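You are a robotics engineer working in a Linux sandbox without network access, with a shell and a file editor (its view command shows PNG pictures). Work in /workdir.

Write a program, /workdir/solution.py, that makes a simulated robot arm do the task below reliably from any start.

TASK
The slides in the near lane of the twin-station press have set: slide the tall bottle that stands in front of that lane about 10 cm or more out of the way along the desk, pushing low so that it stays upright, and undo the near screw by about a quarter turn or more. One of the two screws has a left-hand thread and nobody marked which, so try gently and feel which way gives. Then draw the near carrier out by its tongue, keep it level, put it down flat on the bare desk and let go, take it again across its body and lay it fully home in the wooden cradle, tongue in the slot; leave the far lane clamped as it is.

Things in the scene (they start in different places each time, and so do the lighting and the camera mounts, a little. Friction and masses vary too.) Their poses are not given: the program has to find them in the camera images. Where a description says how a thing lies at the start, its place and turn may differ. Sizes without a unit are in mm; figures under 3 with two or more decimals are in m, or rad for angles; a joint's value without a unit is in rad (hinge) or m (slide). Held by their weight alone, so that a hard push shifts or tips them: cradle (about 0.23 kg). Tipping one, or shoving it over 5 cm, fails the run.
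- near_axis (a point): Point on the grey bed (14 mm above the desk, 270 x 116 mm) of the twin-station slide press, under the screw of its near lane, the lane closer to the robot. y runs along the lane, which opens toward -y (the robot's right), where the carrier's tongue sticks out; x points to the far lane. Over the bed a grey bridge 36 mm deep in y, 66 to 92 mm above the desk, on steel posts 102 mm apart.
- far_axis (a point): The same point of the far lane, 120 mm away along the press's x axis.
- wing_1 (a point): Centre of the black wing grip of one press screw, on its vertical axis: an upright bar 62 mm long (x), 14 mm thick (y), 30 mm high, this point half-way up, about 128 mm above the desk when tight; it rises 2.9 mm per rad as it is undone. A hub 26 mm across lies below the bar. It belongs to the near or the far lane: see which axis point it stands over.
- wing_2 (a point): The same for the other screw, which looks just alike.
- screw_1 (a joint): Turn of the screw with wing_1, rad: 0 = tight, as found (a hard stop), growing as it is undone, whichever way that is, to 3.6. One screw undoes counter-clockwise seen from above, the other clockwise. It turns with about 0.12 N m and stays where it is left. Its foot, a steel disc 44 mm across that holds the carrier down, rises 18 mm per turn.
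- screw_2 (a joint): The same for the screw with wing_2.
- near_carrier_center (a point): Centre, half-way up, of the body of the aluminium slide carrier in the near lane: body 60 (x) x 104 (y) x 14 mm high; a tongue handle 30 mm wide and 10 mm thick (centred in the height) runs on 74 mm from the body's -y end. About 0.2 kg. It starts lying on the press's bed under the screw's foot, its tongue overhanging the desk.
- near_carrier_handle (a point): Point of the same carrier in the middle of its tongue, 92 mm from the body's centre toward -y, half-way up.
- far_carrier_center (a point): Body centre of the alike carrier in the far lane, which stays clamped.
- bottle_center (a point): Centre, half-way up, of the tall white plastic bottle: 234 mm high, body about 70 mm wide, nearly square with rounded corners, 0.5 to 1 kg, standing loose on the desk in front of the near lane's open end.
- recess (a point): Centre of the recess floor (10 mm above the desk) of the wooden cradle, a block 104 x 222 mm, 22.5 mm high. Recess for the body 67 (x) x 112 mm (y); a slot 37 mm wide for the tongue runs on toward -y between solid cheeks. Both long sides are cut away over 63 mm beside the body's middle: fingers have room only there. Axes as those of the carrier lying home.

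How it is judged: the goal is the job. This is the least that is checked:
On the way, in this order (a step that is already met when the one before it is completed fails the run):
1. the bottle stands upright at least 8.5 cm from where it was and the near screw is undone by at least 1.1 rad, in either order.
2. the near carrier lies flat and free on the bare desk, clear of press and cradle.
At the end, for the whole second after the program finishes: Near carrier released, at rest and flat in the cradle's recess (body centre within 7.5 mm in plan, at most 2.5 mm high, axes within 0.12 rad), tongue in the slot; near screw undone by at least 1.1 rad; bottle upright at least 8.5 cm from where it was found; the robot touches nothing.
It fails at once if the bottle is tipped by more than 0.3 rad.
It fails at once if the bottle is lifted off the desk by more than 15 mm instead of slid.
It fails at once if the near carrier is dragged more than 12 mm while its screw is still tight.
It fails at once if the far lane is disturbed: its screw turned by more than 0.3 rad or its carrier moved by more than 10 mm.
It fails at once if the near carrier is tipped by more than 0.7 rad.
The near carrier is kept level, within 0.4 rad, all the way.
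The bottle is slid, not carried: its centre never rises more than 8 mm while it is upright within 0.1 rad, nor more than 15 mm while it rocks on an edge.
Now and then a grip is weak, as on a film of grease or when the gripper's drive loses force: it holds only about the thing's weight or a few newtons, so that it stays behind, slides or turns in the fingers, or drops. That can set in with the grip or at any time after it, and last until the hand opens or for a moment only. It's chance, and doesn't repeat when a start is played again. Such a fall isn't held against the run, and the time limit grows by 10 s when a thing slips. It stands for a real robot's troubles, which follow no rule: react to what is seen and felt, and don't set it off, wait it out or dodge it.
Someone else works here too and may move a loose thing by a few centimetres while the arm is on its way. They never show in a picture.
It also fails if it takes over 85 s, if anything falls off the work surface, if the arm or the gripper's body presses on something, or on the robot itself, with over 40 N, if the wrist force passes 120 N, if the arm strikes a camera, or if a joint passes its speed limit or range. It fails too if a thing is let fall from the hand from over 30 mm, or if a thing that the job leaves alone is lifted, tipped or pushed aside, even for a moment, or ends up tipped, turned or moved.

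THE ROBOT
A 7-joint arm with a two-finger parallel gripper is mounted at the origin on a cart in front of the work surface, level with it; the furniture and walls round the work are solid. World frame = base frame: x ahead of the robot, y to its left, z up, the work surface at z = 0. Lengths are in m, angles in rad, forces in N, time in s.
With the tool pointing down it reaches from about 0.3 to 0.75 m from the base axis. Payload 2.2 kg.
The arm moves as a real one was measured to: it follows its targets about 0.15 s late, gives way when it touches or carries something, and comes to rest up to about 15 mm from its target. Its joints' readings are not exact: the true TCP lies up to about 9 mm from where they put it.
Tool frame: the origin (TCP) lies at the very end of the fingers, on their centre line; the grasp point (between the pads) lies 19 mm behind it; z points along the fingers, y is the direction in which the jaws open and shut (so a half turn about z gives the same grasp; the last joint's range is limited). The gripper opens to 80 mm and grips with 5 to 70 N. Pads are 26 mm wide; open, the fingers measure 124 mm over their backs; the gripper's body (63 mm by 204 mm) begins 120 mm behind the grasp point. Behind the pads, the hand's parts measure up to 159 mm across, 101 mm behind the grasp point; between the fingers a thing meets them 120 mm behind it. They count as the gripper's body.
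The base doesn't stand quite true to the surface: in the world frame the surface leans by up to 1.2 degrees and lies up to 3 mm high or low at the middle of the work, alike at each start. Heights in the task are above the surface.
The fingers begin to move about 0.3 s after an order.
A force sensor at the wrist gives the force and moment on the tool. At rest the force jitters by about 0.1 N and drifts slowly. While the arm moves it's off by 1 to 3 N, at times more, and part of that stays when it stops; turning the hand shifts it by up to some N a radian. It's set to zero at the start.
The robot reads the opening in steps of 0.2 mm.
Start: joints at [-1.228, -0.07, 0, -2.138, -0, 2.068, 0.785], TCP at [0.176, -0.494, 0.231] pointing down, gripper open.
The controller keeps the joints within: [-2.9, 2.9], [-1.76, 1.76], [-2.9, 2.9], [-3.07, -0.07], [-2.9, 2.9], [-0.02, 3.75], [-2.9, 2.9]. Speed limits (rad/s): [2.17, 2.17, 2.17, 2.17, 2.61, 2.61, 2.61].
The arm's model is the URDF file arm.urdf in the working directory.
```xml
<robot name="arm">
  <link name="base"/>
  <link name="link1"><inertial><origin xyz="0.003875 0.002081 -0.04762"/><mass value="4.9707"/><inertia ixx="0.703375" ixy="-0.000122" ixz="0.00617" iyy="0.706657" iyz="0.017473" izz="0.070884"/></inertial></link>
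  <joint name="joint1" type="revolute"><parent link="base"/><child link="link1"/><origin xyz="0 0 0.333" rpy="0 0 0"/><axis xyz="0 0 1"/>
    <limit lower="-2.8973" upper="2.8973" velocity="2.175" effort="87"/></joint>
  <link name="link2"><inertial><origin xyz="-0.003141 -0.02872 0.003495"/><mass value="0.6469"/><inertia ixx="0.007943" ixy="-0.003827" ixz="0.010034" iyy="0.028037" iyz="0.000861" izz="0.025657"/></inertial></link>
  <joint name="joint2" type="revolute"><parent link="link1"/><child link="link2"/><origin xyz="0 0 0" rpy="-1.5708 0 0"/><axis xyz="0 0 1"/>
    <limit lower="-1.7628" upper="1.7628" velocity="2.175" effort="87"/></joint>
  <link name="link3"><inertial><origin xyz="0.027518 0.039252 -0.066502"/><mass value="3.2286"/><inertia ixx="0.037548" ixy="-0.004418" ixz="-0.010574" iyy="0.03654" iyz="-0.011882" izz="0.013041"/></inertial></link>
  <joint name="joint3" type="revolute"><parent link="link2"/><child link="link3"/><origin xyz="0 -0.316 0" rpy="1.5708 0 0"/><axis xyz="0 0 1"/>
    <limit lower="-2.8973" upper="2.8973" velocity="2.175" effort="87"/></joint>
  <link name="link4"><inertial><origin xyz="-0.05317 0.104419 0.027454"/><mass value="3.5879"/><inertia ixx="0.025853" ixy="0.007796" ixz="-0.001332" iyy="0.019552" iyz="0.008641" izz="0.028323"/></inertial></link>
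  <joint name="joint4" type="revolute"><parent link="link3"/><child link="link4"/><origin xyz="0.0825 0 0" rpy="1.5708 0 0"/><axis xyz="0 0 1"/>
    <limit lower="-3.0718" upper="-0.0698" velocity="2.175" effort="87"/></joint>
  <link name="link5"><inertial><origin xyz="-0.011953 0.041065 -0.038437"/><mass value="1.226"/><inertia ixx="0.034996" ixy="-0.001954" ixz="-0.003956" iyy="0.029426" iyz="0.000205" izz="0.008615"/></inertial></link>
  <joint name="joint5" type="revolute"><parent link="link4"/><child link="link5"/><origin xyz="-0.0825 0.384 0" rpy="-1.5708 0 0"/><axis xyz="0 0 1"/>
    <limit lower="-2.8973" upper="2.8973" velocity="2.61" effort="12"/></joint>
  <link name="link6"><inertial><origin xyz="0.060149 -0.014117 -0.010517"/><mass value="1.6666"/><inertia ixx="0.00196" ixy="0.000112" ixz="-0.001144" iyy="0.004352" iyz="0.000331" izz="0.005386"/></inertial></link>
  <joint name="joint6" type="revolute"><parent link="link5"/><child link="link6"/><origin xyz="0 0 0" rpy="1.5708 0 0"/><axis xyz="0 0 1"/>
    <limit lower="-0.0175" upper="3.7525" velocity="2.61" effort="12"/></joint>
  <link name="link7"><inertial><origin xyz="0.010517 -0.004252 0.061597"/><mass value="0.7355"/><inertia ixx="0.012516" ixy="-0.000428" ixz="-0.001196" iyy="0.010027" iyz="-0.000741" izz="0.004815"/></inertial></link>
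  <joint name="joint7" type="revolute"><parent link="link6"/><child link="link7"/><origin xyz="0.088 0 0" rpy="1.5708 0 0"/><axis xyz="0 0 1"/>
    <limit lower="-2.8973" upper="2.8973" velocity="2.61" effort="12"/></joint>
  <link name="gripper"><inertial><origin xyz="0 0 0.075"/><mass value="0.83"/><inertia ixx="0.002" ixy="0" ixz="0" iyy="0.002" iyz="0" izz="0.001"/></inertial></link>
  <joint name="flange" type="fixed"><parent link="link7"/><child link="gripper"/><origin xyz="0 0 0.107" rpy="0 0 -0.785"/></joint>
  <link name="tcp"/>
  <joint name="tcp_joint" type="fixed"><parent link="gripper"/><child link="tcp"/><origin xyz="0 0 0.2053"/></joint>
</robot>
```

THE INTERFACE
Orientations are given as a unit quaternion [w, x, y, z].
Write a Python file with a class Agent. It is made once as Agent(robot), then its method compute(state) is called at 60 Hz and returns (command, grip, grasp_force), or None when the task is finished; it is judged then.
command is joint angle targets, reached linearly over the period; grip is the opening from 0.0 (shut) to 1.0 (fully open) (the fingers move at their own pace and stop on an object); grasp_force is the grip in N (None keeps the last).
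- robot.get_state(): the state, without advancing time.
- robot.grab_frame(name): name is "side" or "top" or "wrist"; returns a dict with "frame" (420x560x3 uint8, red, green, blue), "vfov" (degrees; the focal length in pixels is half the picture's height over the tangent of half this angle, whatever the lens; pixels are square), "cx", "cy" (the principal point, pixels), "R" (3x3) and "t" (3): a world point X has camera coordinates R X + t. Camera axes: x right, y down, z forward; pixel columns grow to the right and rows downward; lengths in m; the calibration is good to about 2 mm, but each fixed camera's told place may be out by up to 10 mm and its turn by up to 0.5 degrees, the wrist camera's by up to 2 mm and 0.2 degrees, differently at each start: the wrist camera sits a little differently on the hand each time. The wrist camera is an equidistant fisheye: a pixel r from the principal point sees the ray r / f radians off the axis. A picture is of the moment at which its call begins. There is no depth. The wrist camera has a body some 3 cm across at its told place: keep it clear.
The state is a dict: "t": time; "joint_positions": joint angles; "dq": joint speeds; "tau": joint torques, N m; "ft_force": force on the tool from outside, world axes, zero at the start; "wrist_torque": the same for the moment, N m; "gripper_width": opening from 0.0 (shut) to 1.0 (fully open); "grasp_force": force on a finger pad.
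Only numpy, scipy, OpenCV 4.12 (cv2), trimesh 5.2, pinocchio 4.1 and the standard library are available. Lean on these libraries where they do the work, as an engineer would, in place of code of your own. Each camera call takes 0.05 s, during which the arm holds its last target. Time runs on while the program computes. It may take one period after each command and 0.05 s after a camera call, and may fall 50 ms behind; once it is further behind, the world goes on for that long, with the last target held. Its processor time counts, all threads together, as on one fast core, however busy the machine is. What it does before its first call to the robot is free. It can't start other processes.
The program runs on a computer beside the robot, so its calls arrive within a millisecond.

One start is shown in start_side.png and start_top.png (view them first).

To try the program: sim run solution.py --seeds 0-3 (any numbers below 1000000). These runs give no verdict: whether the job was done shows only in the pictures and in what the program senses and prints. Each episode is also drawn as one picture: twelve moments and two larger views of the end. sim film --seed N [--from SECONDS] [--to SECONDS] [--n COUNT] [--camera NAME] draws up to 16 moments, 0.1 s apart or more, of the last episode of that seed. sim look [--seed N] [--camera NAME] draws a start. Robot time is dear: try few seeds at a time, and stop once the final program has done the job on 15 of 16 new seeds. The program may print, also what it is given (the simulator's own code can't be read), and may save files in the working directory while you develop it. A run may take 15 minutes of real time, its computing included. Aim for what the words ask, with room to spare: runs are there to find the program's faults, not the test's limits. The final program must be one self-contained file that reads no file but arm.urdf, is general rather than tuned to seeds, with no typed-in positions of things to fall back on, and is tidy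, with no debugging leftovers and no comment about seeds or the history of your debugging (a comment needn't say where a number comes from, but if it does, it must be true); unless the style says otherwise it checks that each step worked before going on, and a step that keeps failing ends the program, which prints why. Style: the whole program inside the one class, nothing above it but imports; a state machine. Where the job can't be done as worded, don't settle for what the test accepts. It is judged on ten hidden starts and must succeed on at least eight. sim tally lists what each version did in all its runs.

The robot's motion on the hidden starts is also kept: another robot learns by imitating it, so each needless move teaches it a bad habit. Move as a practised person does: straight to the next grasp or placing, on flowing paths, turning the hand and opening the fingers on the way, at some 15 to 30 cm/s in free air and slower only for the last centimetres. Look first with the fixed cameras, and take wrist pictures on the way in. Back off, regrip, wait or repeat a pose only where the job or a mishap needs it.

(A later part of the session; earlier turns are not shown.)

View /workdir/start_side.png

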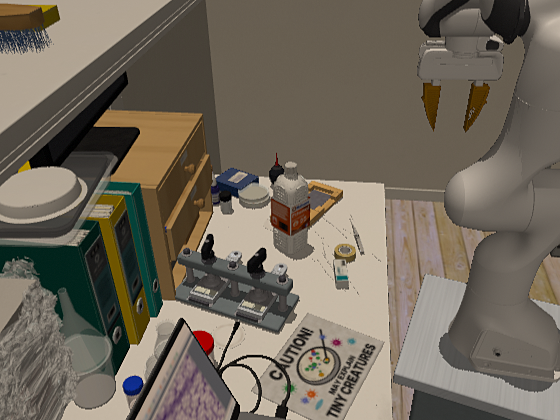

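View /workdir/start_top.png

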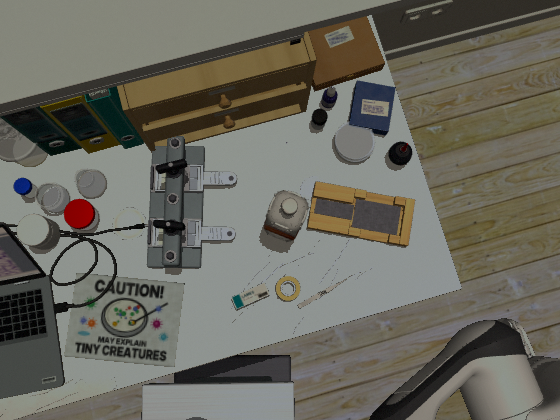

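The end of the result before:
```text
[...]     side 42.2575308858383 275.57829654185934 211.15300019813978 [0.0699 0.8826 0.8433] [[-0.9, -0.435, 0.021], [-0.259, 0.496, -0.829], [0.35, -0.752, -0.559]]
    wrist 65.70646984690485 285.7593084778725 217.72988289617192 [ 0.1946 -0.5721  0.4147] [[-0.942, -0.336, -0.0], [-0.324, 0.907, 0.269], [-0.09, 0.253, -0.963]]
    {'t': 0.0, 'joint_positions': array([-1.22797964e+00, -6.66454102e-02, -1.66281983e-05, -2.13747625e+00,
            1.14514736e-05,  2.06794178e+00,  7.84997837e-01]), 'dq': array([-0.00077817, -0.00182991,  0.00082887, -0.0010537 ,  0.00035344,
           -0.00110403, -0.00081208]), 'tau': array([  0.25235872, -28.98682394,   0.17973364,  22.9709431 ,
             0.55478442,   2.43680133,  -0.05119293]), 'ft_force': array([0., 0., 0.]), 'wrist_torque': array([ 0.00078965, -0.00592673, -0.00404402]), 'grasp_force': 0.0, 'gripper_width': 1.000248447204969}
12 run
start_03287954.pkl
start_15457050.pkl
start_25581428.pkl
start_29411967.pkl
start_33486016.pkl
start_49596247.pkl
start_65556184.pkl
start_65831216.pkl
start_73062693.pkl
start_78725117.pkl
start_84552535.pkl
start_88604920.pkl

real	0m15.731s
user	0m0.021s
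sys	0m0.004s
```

```bash
cd /workdir; i=0; for t in 88604920 25581428 78725117 33486016 84552535 03287954 73062693 29411967 65556184 65831216 49596247 15457050; do mv data/start_$t.pkl data/s$i.pkl; i=$((i+1)); done
cat > dev/u.py <<'E'
import pickle, numpy as np, cv2
def load(i): return pickle.load(open(f'/workdir/data/s{i}.pkl','rb'))
def proj(c,X,fish=False):
    X=np.asarray(X,float); P=X@np.asarray(c['R']).T+c['t']; f=210/np.tan(np.radians(c['vfov'])/2)
    if fish:
        r=np.hypot(P[...,0],P[...,1])+1e-12; k=np.arctan2(r,P[...,2])/r
    else: k=1/P[...,2]
    return np.stack([c['cx']+f*k*P[...,0],c['cy']+f*k*P[...,1]],-1)
def ortho(c,z,x0=0.2,x1=0.85,y0=-0.5,y1=0.35,res=0.001,fish=False,grid=True):
    xs=np.arange(x1,x0,-res); ys=np.arange(y1,y0,-res)
    X,Y=np.meshgrid(xs,ys,indexing='ij'); uv=proj(c,np.stack([X,Y,X*0+z],-1),fish).astype(np.float32)
    im=cv2.remap(c['frame'],uv[...,0],uv[...,1],cv2.INTER_CUBIC)[...,::-1].copy()
    if grid:
        for x in np.arange(0,1,0.1):
            r=int(round((x1-x)/res)); cv2.line(im,(0,r),(im.shape[1],r),(255,255,0),1); cv2.putText(im,'%.1f'%x,(0,r),0,0.4,(0,0,255))
        for y in np.arange(-1,1,0.1):
            r=int(round((y1-y)/res)); cv2.line(im,(r,0),(r,im.shape[0]),(255,255,0),1); cv2.putText(im,'%.1f'%y,(r,10),0,0.4,(0,0,255))
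    return im
E
cat > dev/v1.py <<'E'
from u import *
d=load(0)
cv2.imwrite('/workdir/pics/a.png',ortho(d['top'],0,res=0.0007))
cv2.imwrite('/workdir/pics/b.png',cv2.resize(d['side']['frame'][130:360,150:400,::-1],None,fx=5,fy=5,interpolation=cv2.INTER_CUBIC))
ims=[ortho(load(i)['top'],0,0.25,0.75,-0.45,0.25,0.0014) for i in range(12)]
cv2.imwrite('/workdir/pics/c.png',np.vstack([np.hstack(ims[i*3:i*3+3]) for i in range(4)]))
E
cd dev; python v1.py
```

View /workdir/pics/a.png

View /workdir/pics/b.png

View /workdir/pics/c.png

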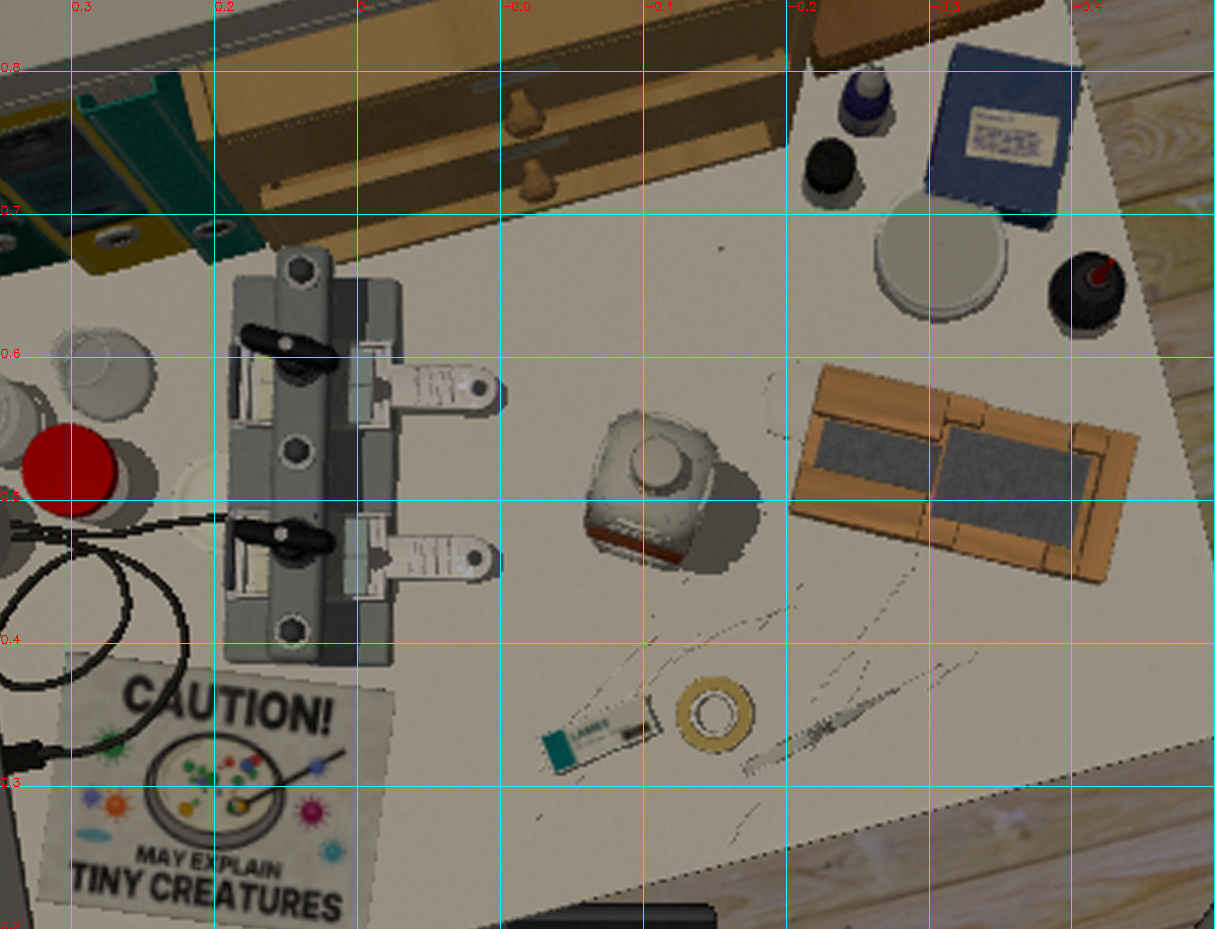

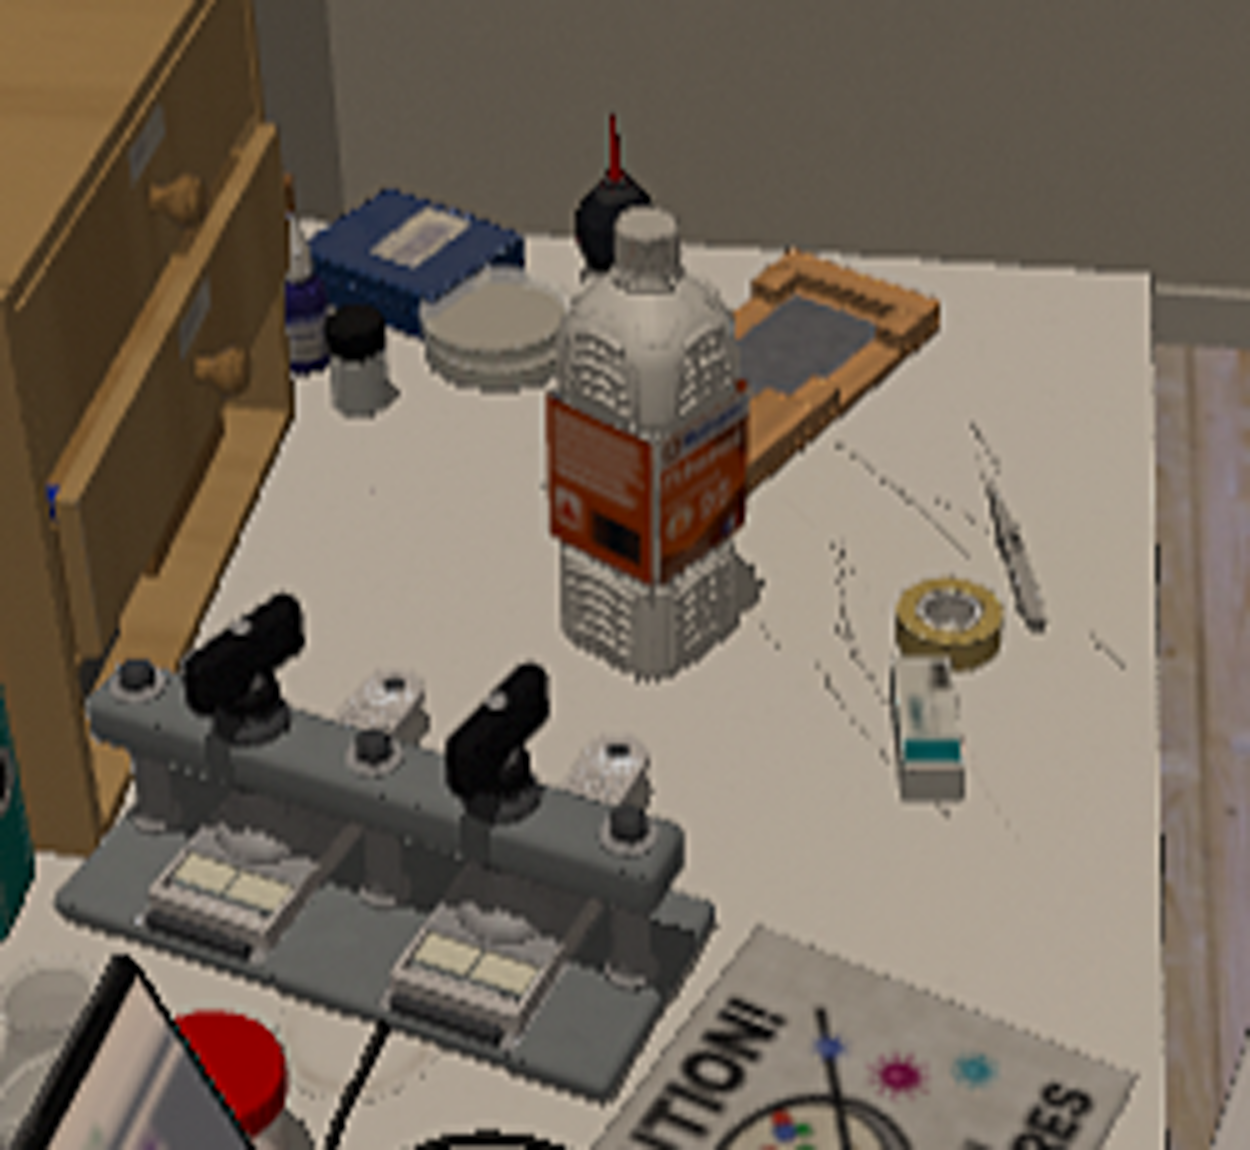

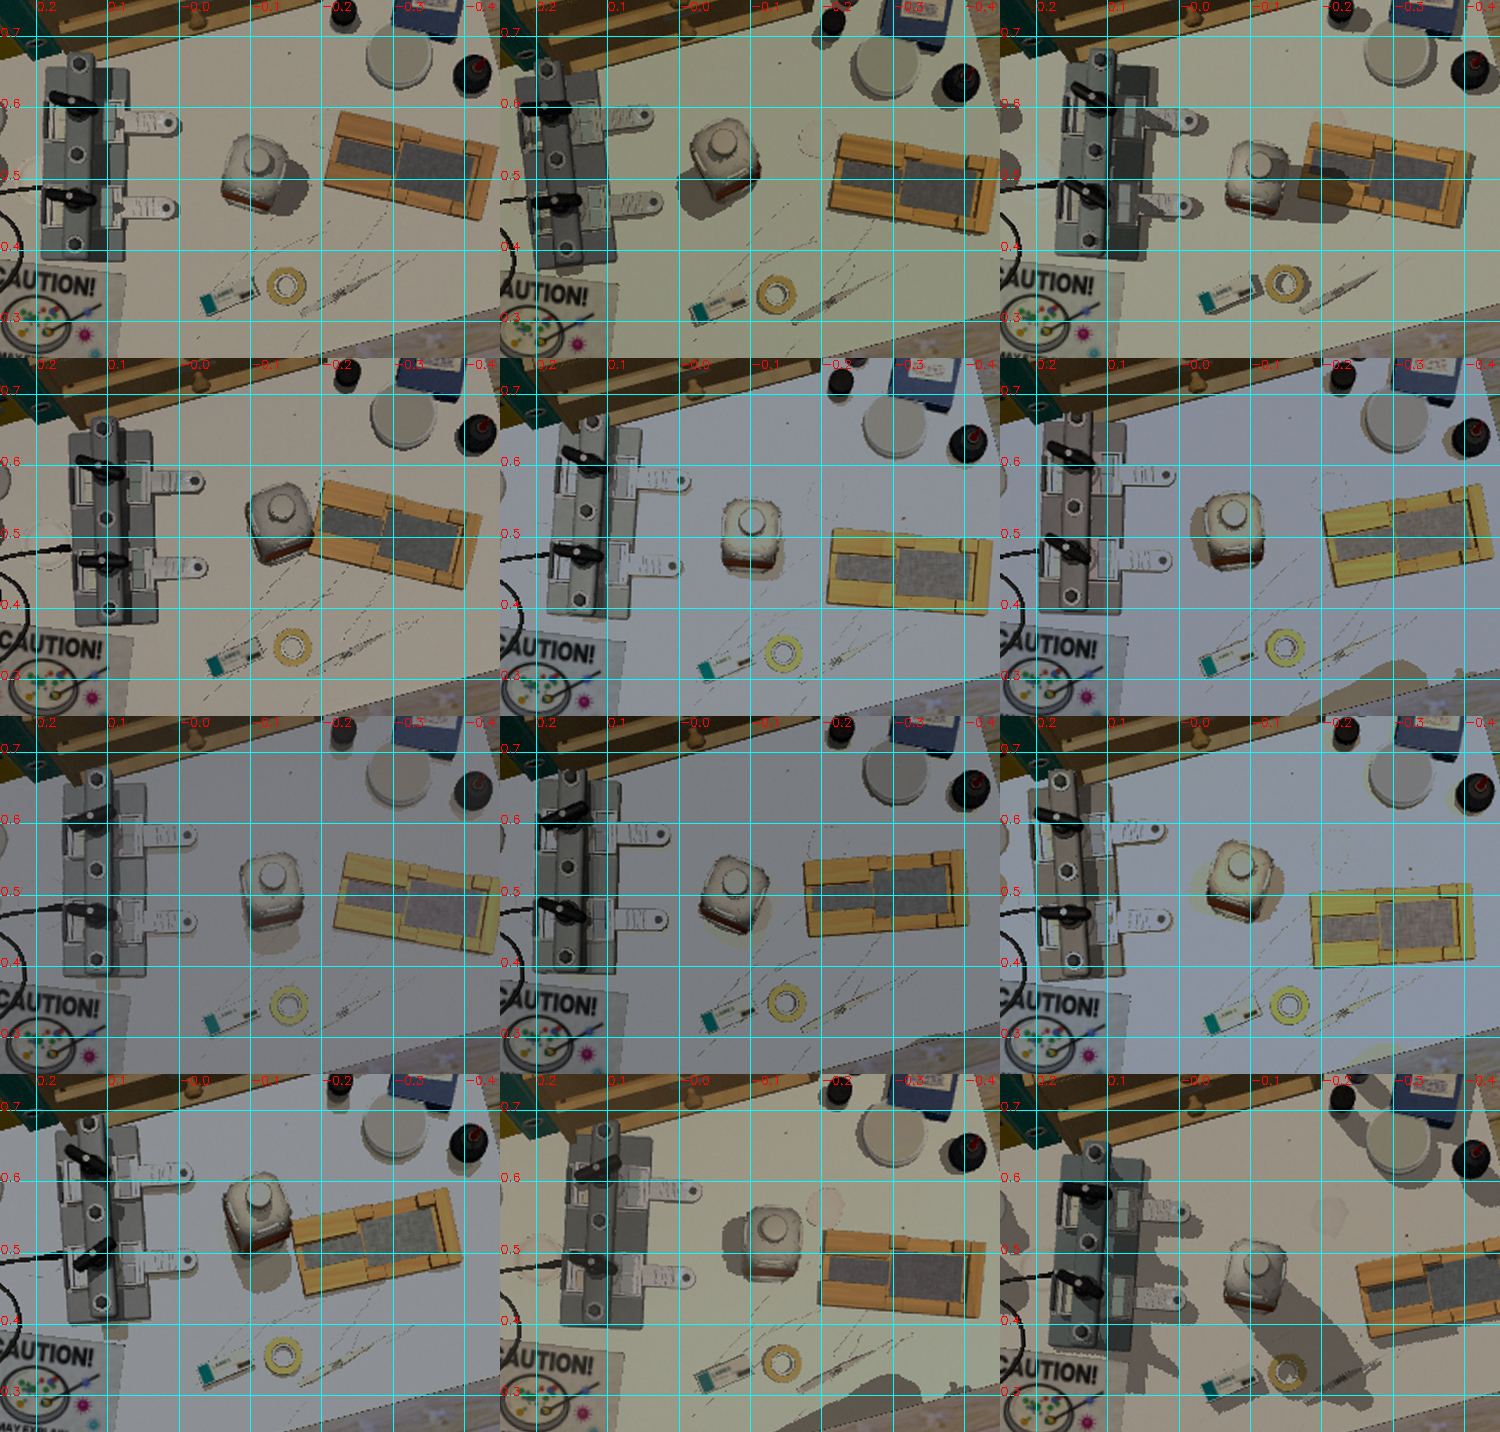

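```bash
cd /workdir; cat > dev/survey.py <<'E'
import pickle, numpy as np, pinocchio as pin
from scipy.spatial.transform import Rotation as Ro
class Agent:
    def __init__(s, robot):
        s.r=robot; s.m=pin.buildModelFromUrdf('arm.urdf'); s.d=s.m.createData(); s.f=s.m.getFrameId('tcp')
        s.g=s.run(); s.log=[]; s.pics=[]; s.grip=1.0
    def fk(s,q):
        pin.framesForwardKinematics(s.m,s.d,q); return s.d.oMf[s.f].copy()
    def ik(s,p,q):
        R=Ro.from_euler('ZYX',[p[3],p[4],np.pi]).as_matrix()
        for _ in range(3):
            T=s.fk(q); J=pin.computeFrameJacobian(s.m,s.d,q,s.f,pin.LOCAL_WORLD_ALIGNED)
            e=np.r_[p[:3]-T.translation,pin.log3(R@T.rotation.T)]
            Ji=J.T@np.linalg.inv(J@J.T+1e-6*np.eye(6)); n=np.zeros(7); n[2]=-0.05*q[2]
            q=q+Ji@e+n-Ji@J@n
        return q
    def go(s,p,T,w=0.8):
        p=np.array(p,float); p0=s.p
        for k in range(1,int(T*60)+1):
            u=k/int(T*60); u=u**3*(10-15*u+6*u*u); s.p=p0+u*(p-p0); s.q=s.ik(s.p,s.q); yield
        for k in range(int(w*60)): yield
        c=s.r.grab_frame('wrist'); c['state']=s.st; s.pics.append(c)
        print(p,np.round((s.fk(s.st['joint_positions']).translation-p[:3])*1000,1),np.round(s.st['joint_positions']-s.q,4),np.round(s.q,2),np.round(s.st['ft_force'],2),np.round(s.st['wrist_torque'],3))
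    def run(s):
        s.q=s.st['joint_positions'].copy(); s.p=np.r_[s.fk(s.q).translation,-1.228,0]; h=np.pi/2
        yield from s.go([.51,-.33,.12,-h,0],2)
        yield from s.go([.51,-.35,.05,-h,0],1)
        yield from s.go([.47,-.33,.06,0,0],1.5)
        yield from s.go([.47,-.33,.28,0,0],1.5)
        yield from s.go([.55,-.10,.28,0,0],1.5)
        yield from s.go([.40,-.10,.28,np.pi,0.1],3)
        s.grip=0.5
        yield from s.go([.38,-.10,.14,np.pi,0.3],1.2)
        yield from s.go([.405,-.10,.06,np.pi,0.3],1.2)
        yield from s.go([.38,-.05,.20,np.pi,0.1],1.2)
        s.grip=1
        yield from s.go([.44,.11,.22,h,0],2)
        yield from s.go([.46,.135,.165,h,0],1)
        yield from s.go([.46,.03,.165,h,0],1)
        yield from s.go([.46,.03,.06,h,0],1)
        yield from s.go([.44,.08,.26,h,0],1.5)
        yield from s.go([.46,.06,.26,-h,0],3)
        s.grip=0
        yield from s.go([.46,.05,.08,-h,0],1.5)
        pickle.dump((s.pics,s.log),open('/workdir/data/survey.pkl','wb'))
    def compute(s, st):
        s.st=st
        try: next(s.g)
        except StopIteration: return None
        s.log.append((st,s.q.copy(),s.p.copy(),s.grip))
        return s.q,s.grip,20
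E
time sim run dev/survey.py --seeds 0; cd dev; python - <<'E'
from u import *
P,L=pickle.load(open('/workdir/data/survey.pkl','rb'))
ims=[p['frame'][...,::-1] for p in P]
cv2.imwrite('/workdir/pics/a.png',np.vstack([np.hstack(ims[i*3:i*3+3]) for i in range(3)]))
ims+=[ims[0]*0]*2
cv2.imwrite('/workdir/pics/b.png',np.vstack([np.hstack(ims[i*3:i*3+3]) for i in range(3,6)]))
E
```

View /workdir/pics/a.png

View /workdir/pics/b.png

```text
seed 0: ran (40.0 s)
  peaks (forces smoothed over 0.04 s; joint_speed as a share of its limit): {'wrist_N': 1.34, 'joint_speed': 0.74}
  printed:
    [ 0.51       -0.33        0.12       -1.57079633  0.        ] [-4.6  3.  -2.1] [-0.0168 -0.0042  0.015  -0.0097  0.0029 -0.0051 -0.0242] [-0.58  0.29  0.01 -1.96 -0.    2.26  1.78] [ 0.32  0.16 -0.39] [-0.002 -0.051  0.009]
    [ 0.51       -0.35        0.05       -1.57079633  0.        ] [-4.9  4.3 -1.8] [ 0.0032 -0.0019 -0.0016 -0.0039 -0.0007 -0.0158  0.0053] [-0.6   0.43 -0.   -1.95  0.    2.39  1.75] [ 0.5   0.36 -0.16] [-0.016 -0.089  0.001]
    [ 0.47 -0.33  0.06  0.    0.  ] [ 0.1  0.1 -4.5] [-0.017   0.0236  0.0172  0.0287 -0.0068 -0.0296  0.0202] [-0.63  0.3   0.02 -2.13 -0.01  2.43  0.18] [-2.04 -0.17 -0.08] [-0.087  0.086  0.02 ]
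    [ 0.47 -0.33  0.28  0.    0.  ] [ 1.3 -4.8 -3.4] [-0.0162 -0.0033  0.018  -0.017  -0.0165  0.0314  0.0225] [-0.61  0.05  0.   -1.87 -0.    1.92  0.17] [-1.87 -0.89 -0.32] [-0.025  0.138  0.017]
    [ 0.55 -0.1   0.28  0.    0.  ] [ 0.1 -2.7 -2.3] [-0.017   0.0004  0.0162 -0.0061 -0.0085  0.009  -0.0196] [-0.2  -0.    0.02 -1.93 -0.    1.93  0.61] [-2.44 -0.86 -0.72] [-0.053  0.131  0.027]
    [ 0.4        -0.1         0.28        3.14159265  0.1       ] [-5.  -0.5 -2.3] [ 0.0227  0.022  -0.0173  0.0224 -0.0219 -0.0385  0.0276] [-0.23 -0.54 -0.02 -2.49  0.01  2.04 -2.62] [ 1.16 -2.93 -0.24] [-0.183 -0.023  0.01 ]
    [ 0.38       -0.1         0.14        3.14159265  0.3       ] [-5.1  3.6 -3.6] [ 0.0105  0.0066 -0.0094  0.0099 -0.0252 -0.0342  0.033 ] [-0.27 -0.56 -0.02 -2.97  0.17  2.69 -2.78] [ 1.06 -2.98  0.29] [-0.2    0.391 -0.027]
    [ 0.405      -0.1         0.06        3.14159265  0.3       ] [-6.9  2.2 -3.8] [-0.0086 -0.0028 -0.0024 -0.0017 -0.0291 -0.0293  0.1193] [-0.16 -0.18 -0.03 -2.92  0.45  3.02 -2.99] [ 1.07 -2.66  0.25] [-0.208  0.392 -0.015]
    [ 0.38       -0.05        0.2         3.14159265  0.1       ] [ 1.   0.8 -3.1] [-0.0175 -0.0042  0.0152 -0.0153  0.0231  0.0231 -0.0332] [-0.17 -0.57  0.03 -2.72  0.04  2.25 -2.52] [ 0.91 -2.47 -0.01] [-0.179  0.086  0.004]
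    [0.44       0.11       0.22       1.57079633 0.        ] [ 1.2  2.9 -3.1] [-0.0188 -0.009   0.0158 -0.0223  0.0223  0.0342 -0.0318] [ 0.23 -0.27  0.02 -2.39  0.01  2.11 -0.55] [-0.95 -3.45 -0.81] [-0.284  0.067  0.027]
    [0.46       0.135      0.165      1.57079633 0.        ] [-6.1  0.9 -2.2] [-0.0185 -0.0013  0.016  -0.0042  0.0221 -0.0123 -0.032 ] [ 0.28 -0.13  0.   -2.38  0.    2.26 -0.5 ] [-1.6  -3.17  0.35] [-0.256  0.015  0.045]
    [0.46       0.03       0.165      1.57079633 0.        ] [ 0.2  2.6 -3. ] [ 0.0187  0.0212 -0.0168  0.0191  0.0065 -0.0174  0.0141] [ 0.08 -0.18 -0.02 -2.44 -0.    2.26 -0.72] [-1.64 -3.25 -0.34] [-0.249  0.015  0.031]
    [0.46       0.03       0.06       1.57079633 0.        ] [-4.6  0.9 -3.7] [ 0.0198  0.0107 -0.0171  0.0078  0.002  -0.0197  0.0176] [ 0.07  0.03 -0.   -2.53 -0.    2.56 -0.72] [-1.48 -3.13 -0.07] [-0.223  0.012  0.04 ]
    [0.44       0.08       0.26       1.57079633 0.        ] [ 3.8 -1.2 -3.8] [-0.0137 -0.001   0.0111 -0.0148 -0.0002  0.0301 -0.0241] [ 0.17 -0.33  0.01 -2.33  0.    2.   -0.61] [-0.97 -3.3  -0.33] [-0.239  0.074  0.031]
    [ 0.46        0.06        0.26       -1.57079633  0.        ] [ 0.5 -1.7 -3.6] [-0.0187 -0.0102  0.0165 -0.023  -0.      0.028  -0.0239] [ 0.12 -0.28  0.01 -2.28  0.    2.01  2.48] [ 0.08 -0.06  0.09] [ 0.019 -0.038 -0.004]
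    [ 0.46        0.05        0.08       -1.57079633  0.        ] [-5.3  1.  -2.2] [-0.0014  0.0095  0.0042  0.0125  0.002  -0.0317 -0.0038] [ 0.11 -0.01 -0.   -2.51 -0.    2.5   2.46] [ 0.49  0.05 -0.3 ] [ 0.025 -0.131 -0.001]
seed 0 drawn, picture: /workdir/pics/film_13_0.png
1 run

real	0m42.773s
user	0m0.026s
sys	0m0.004s
```

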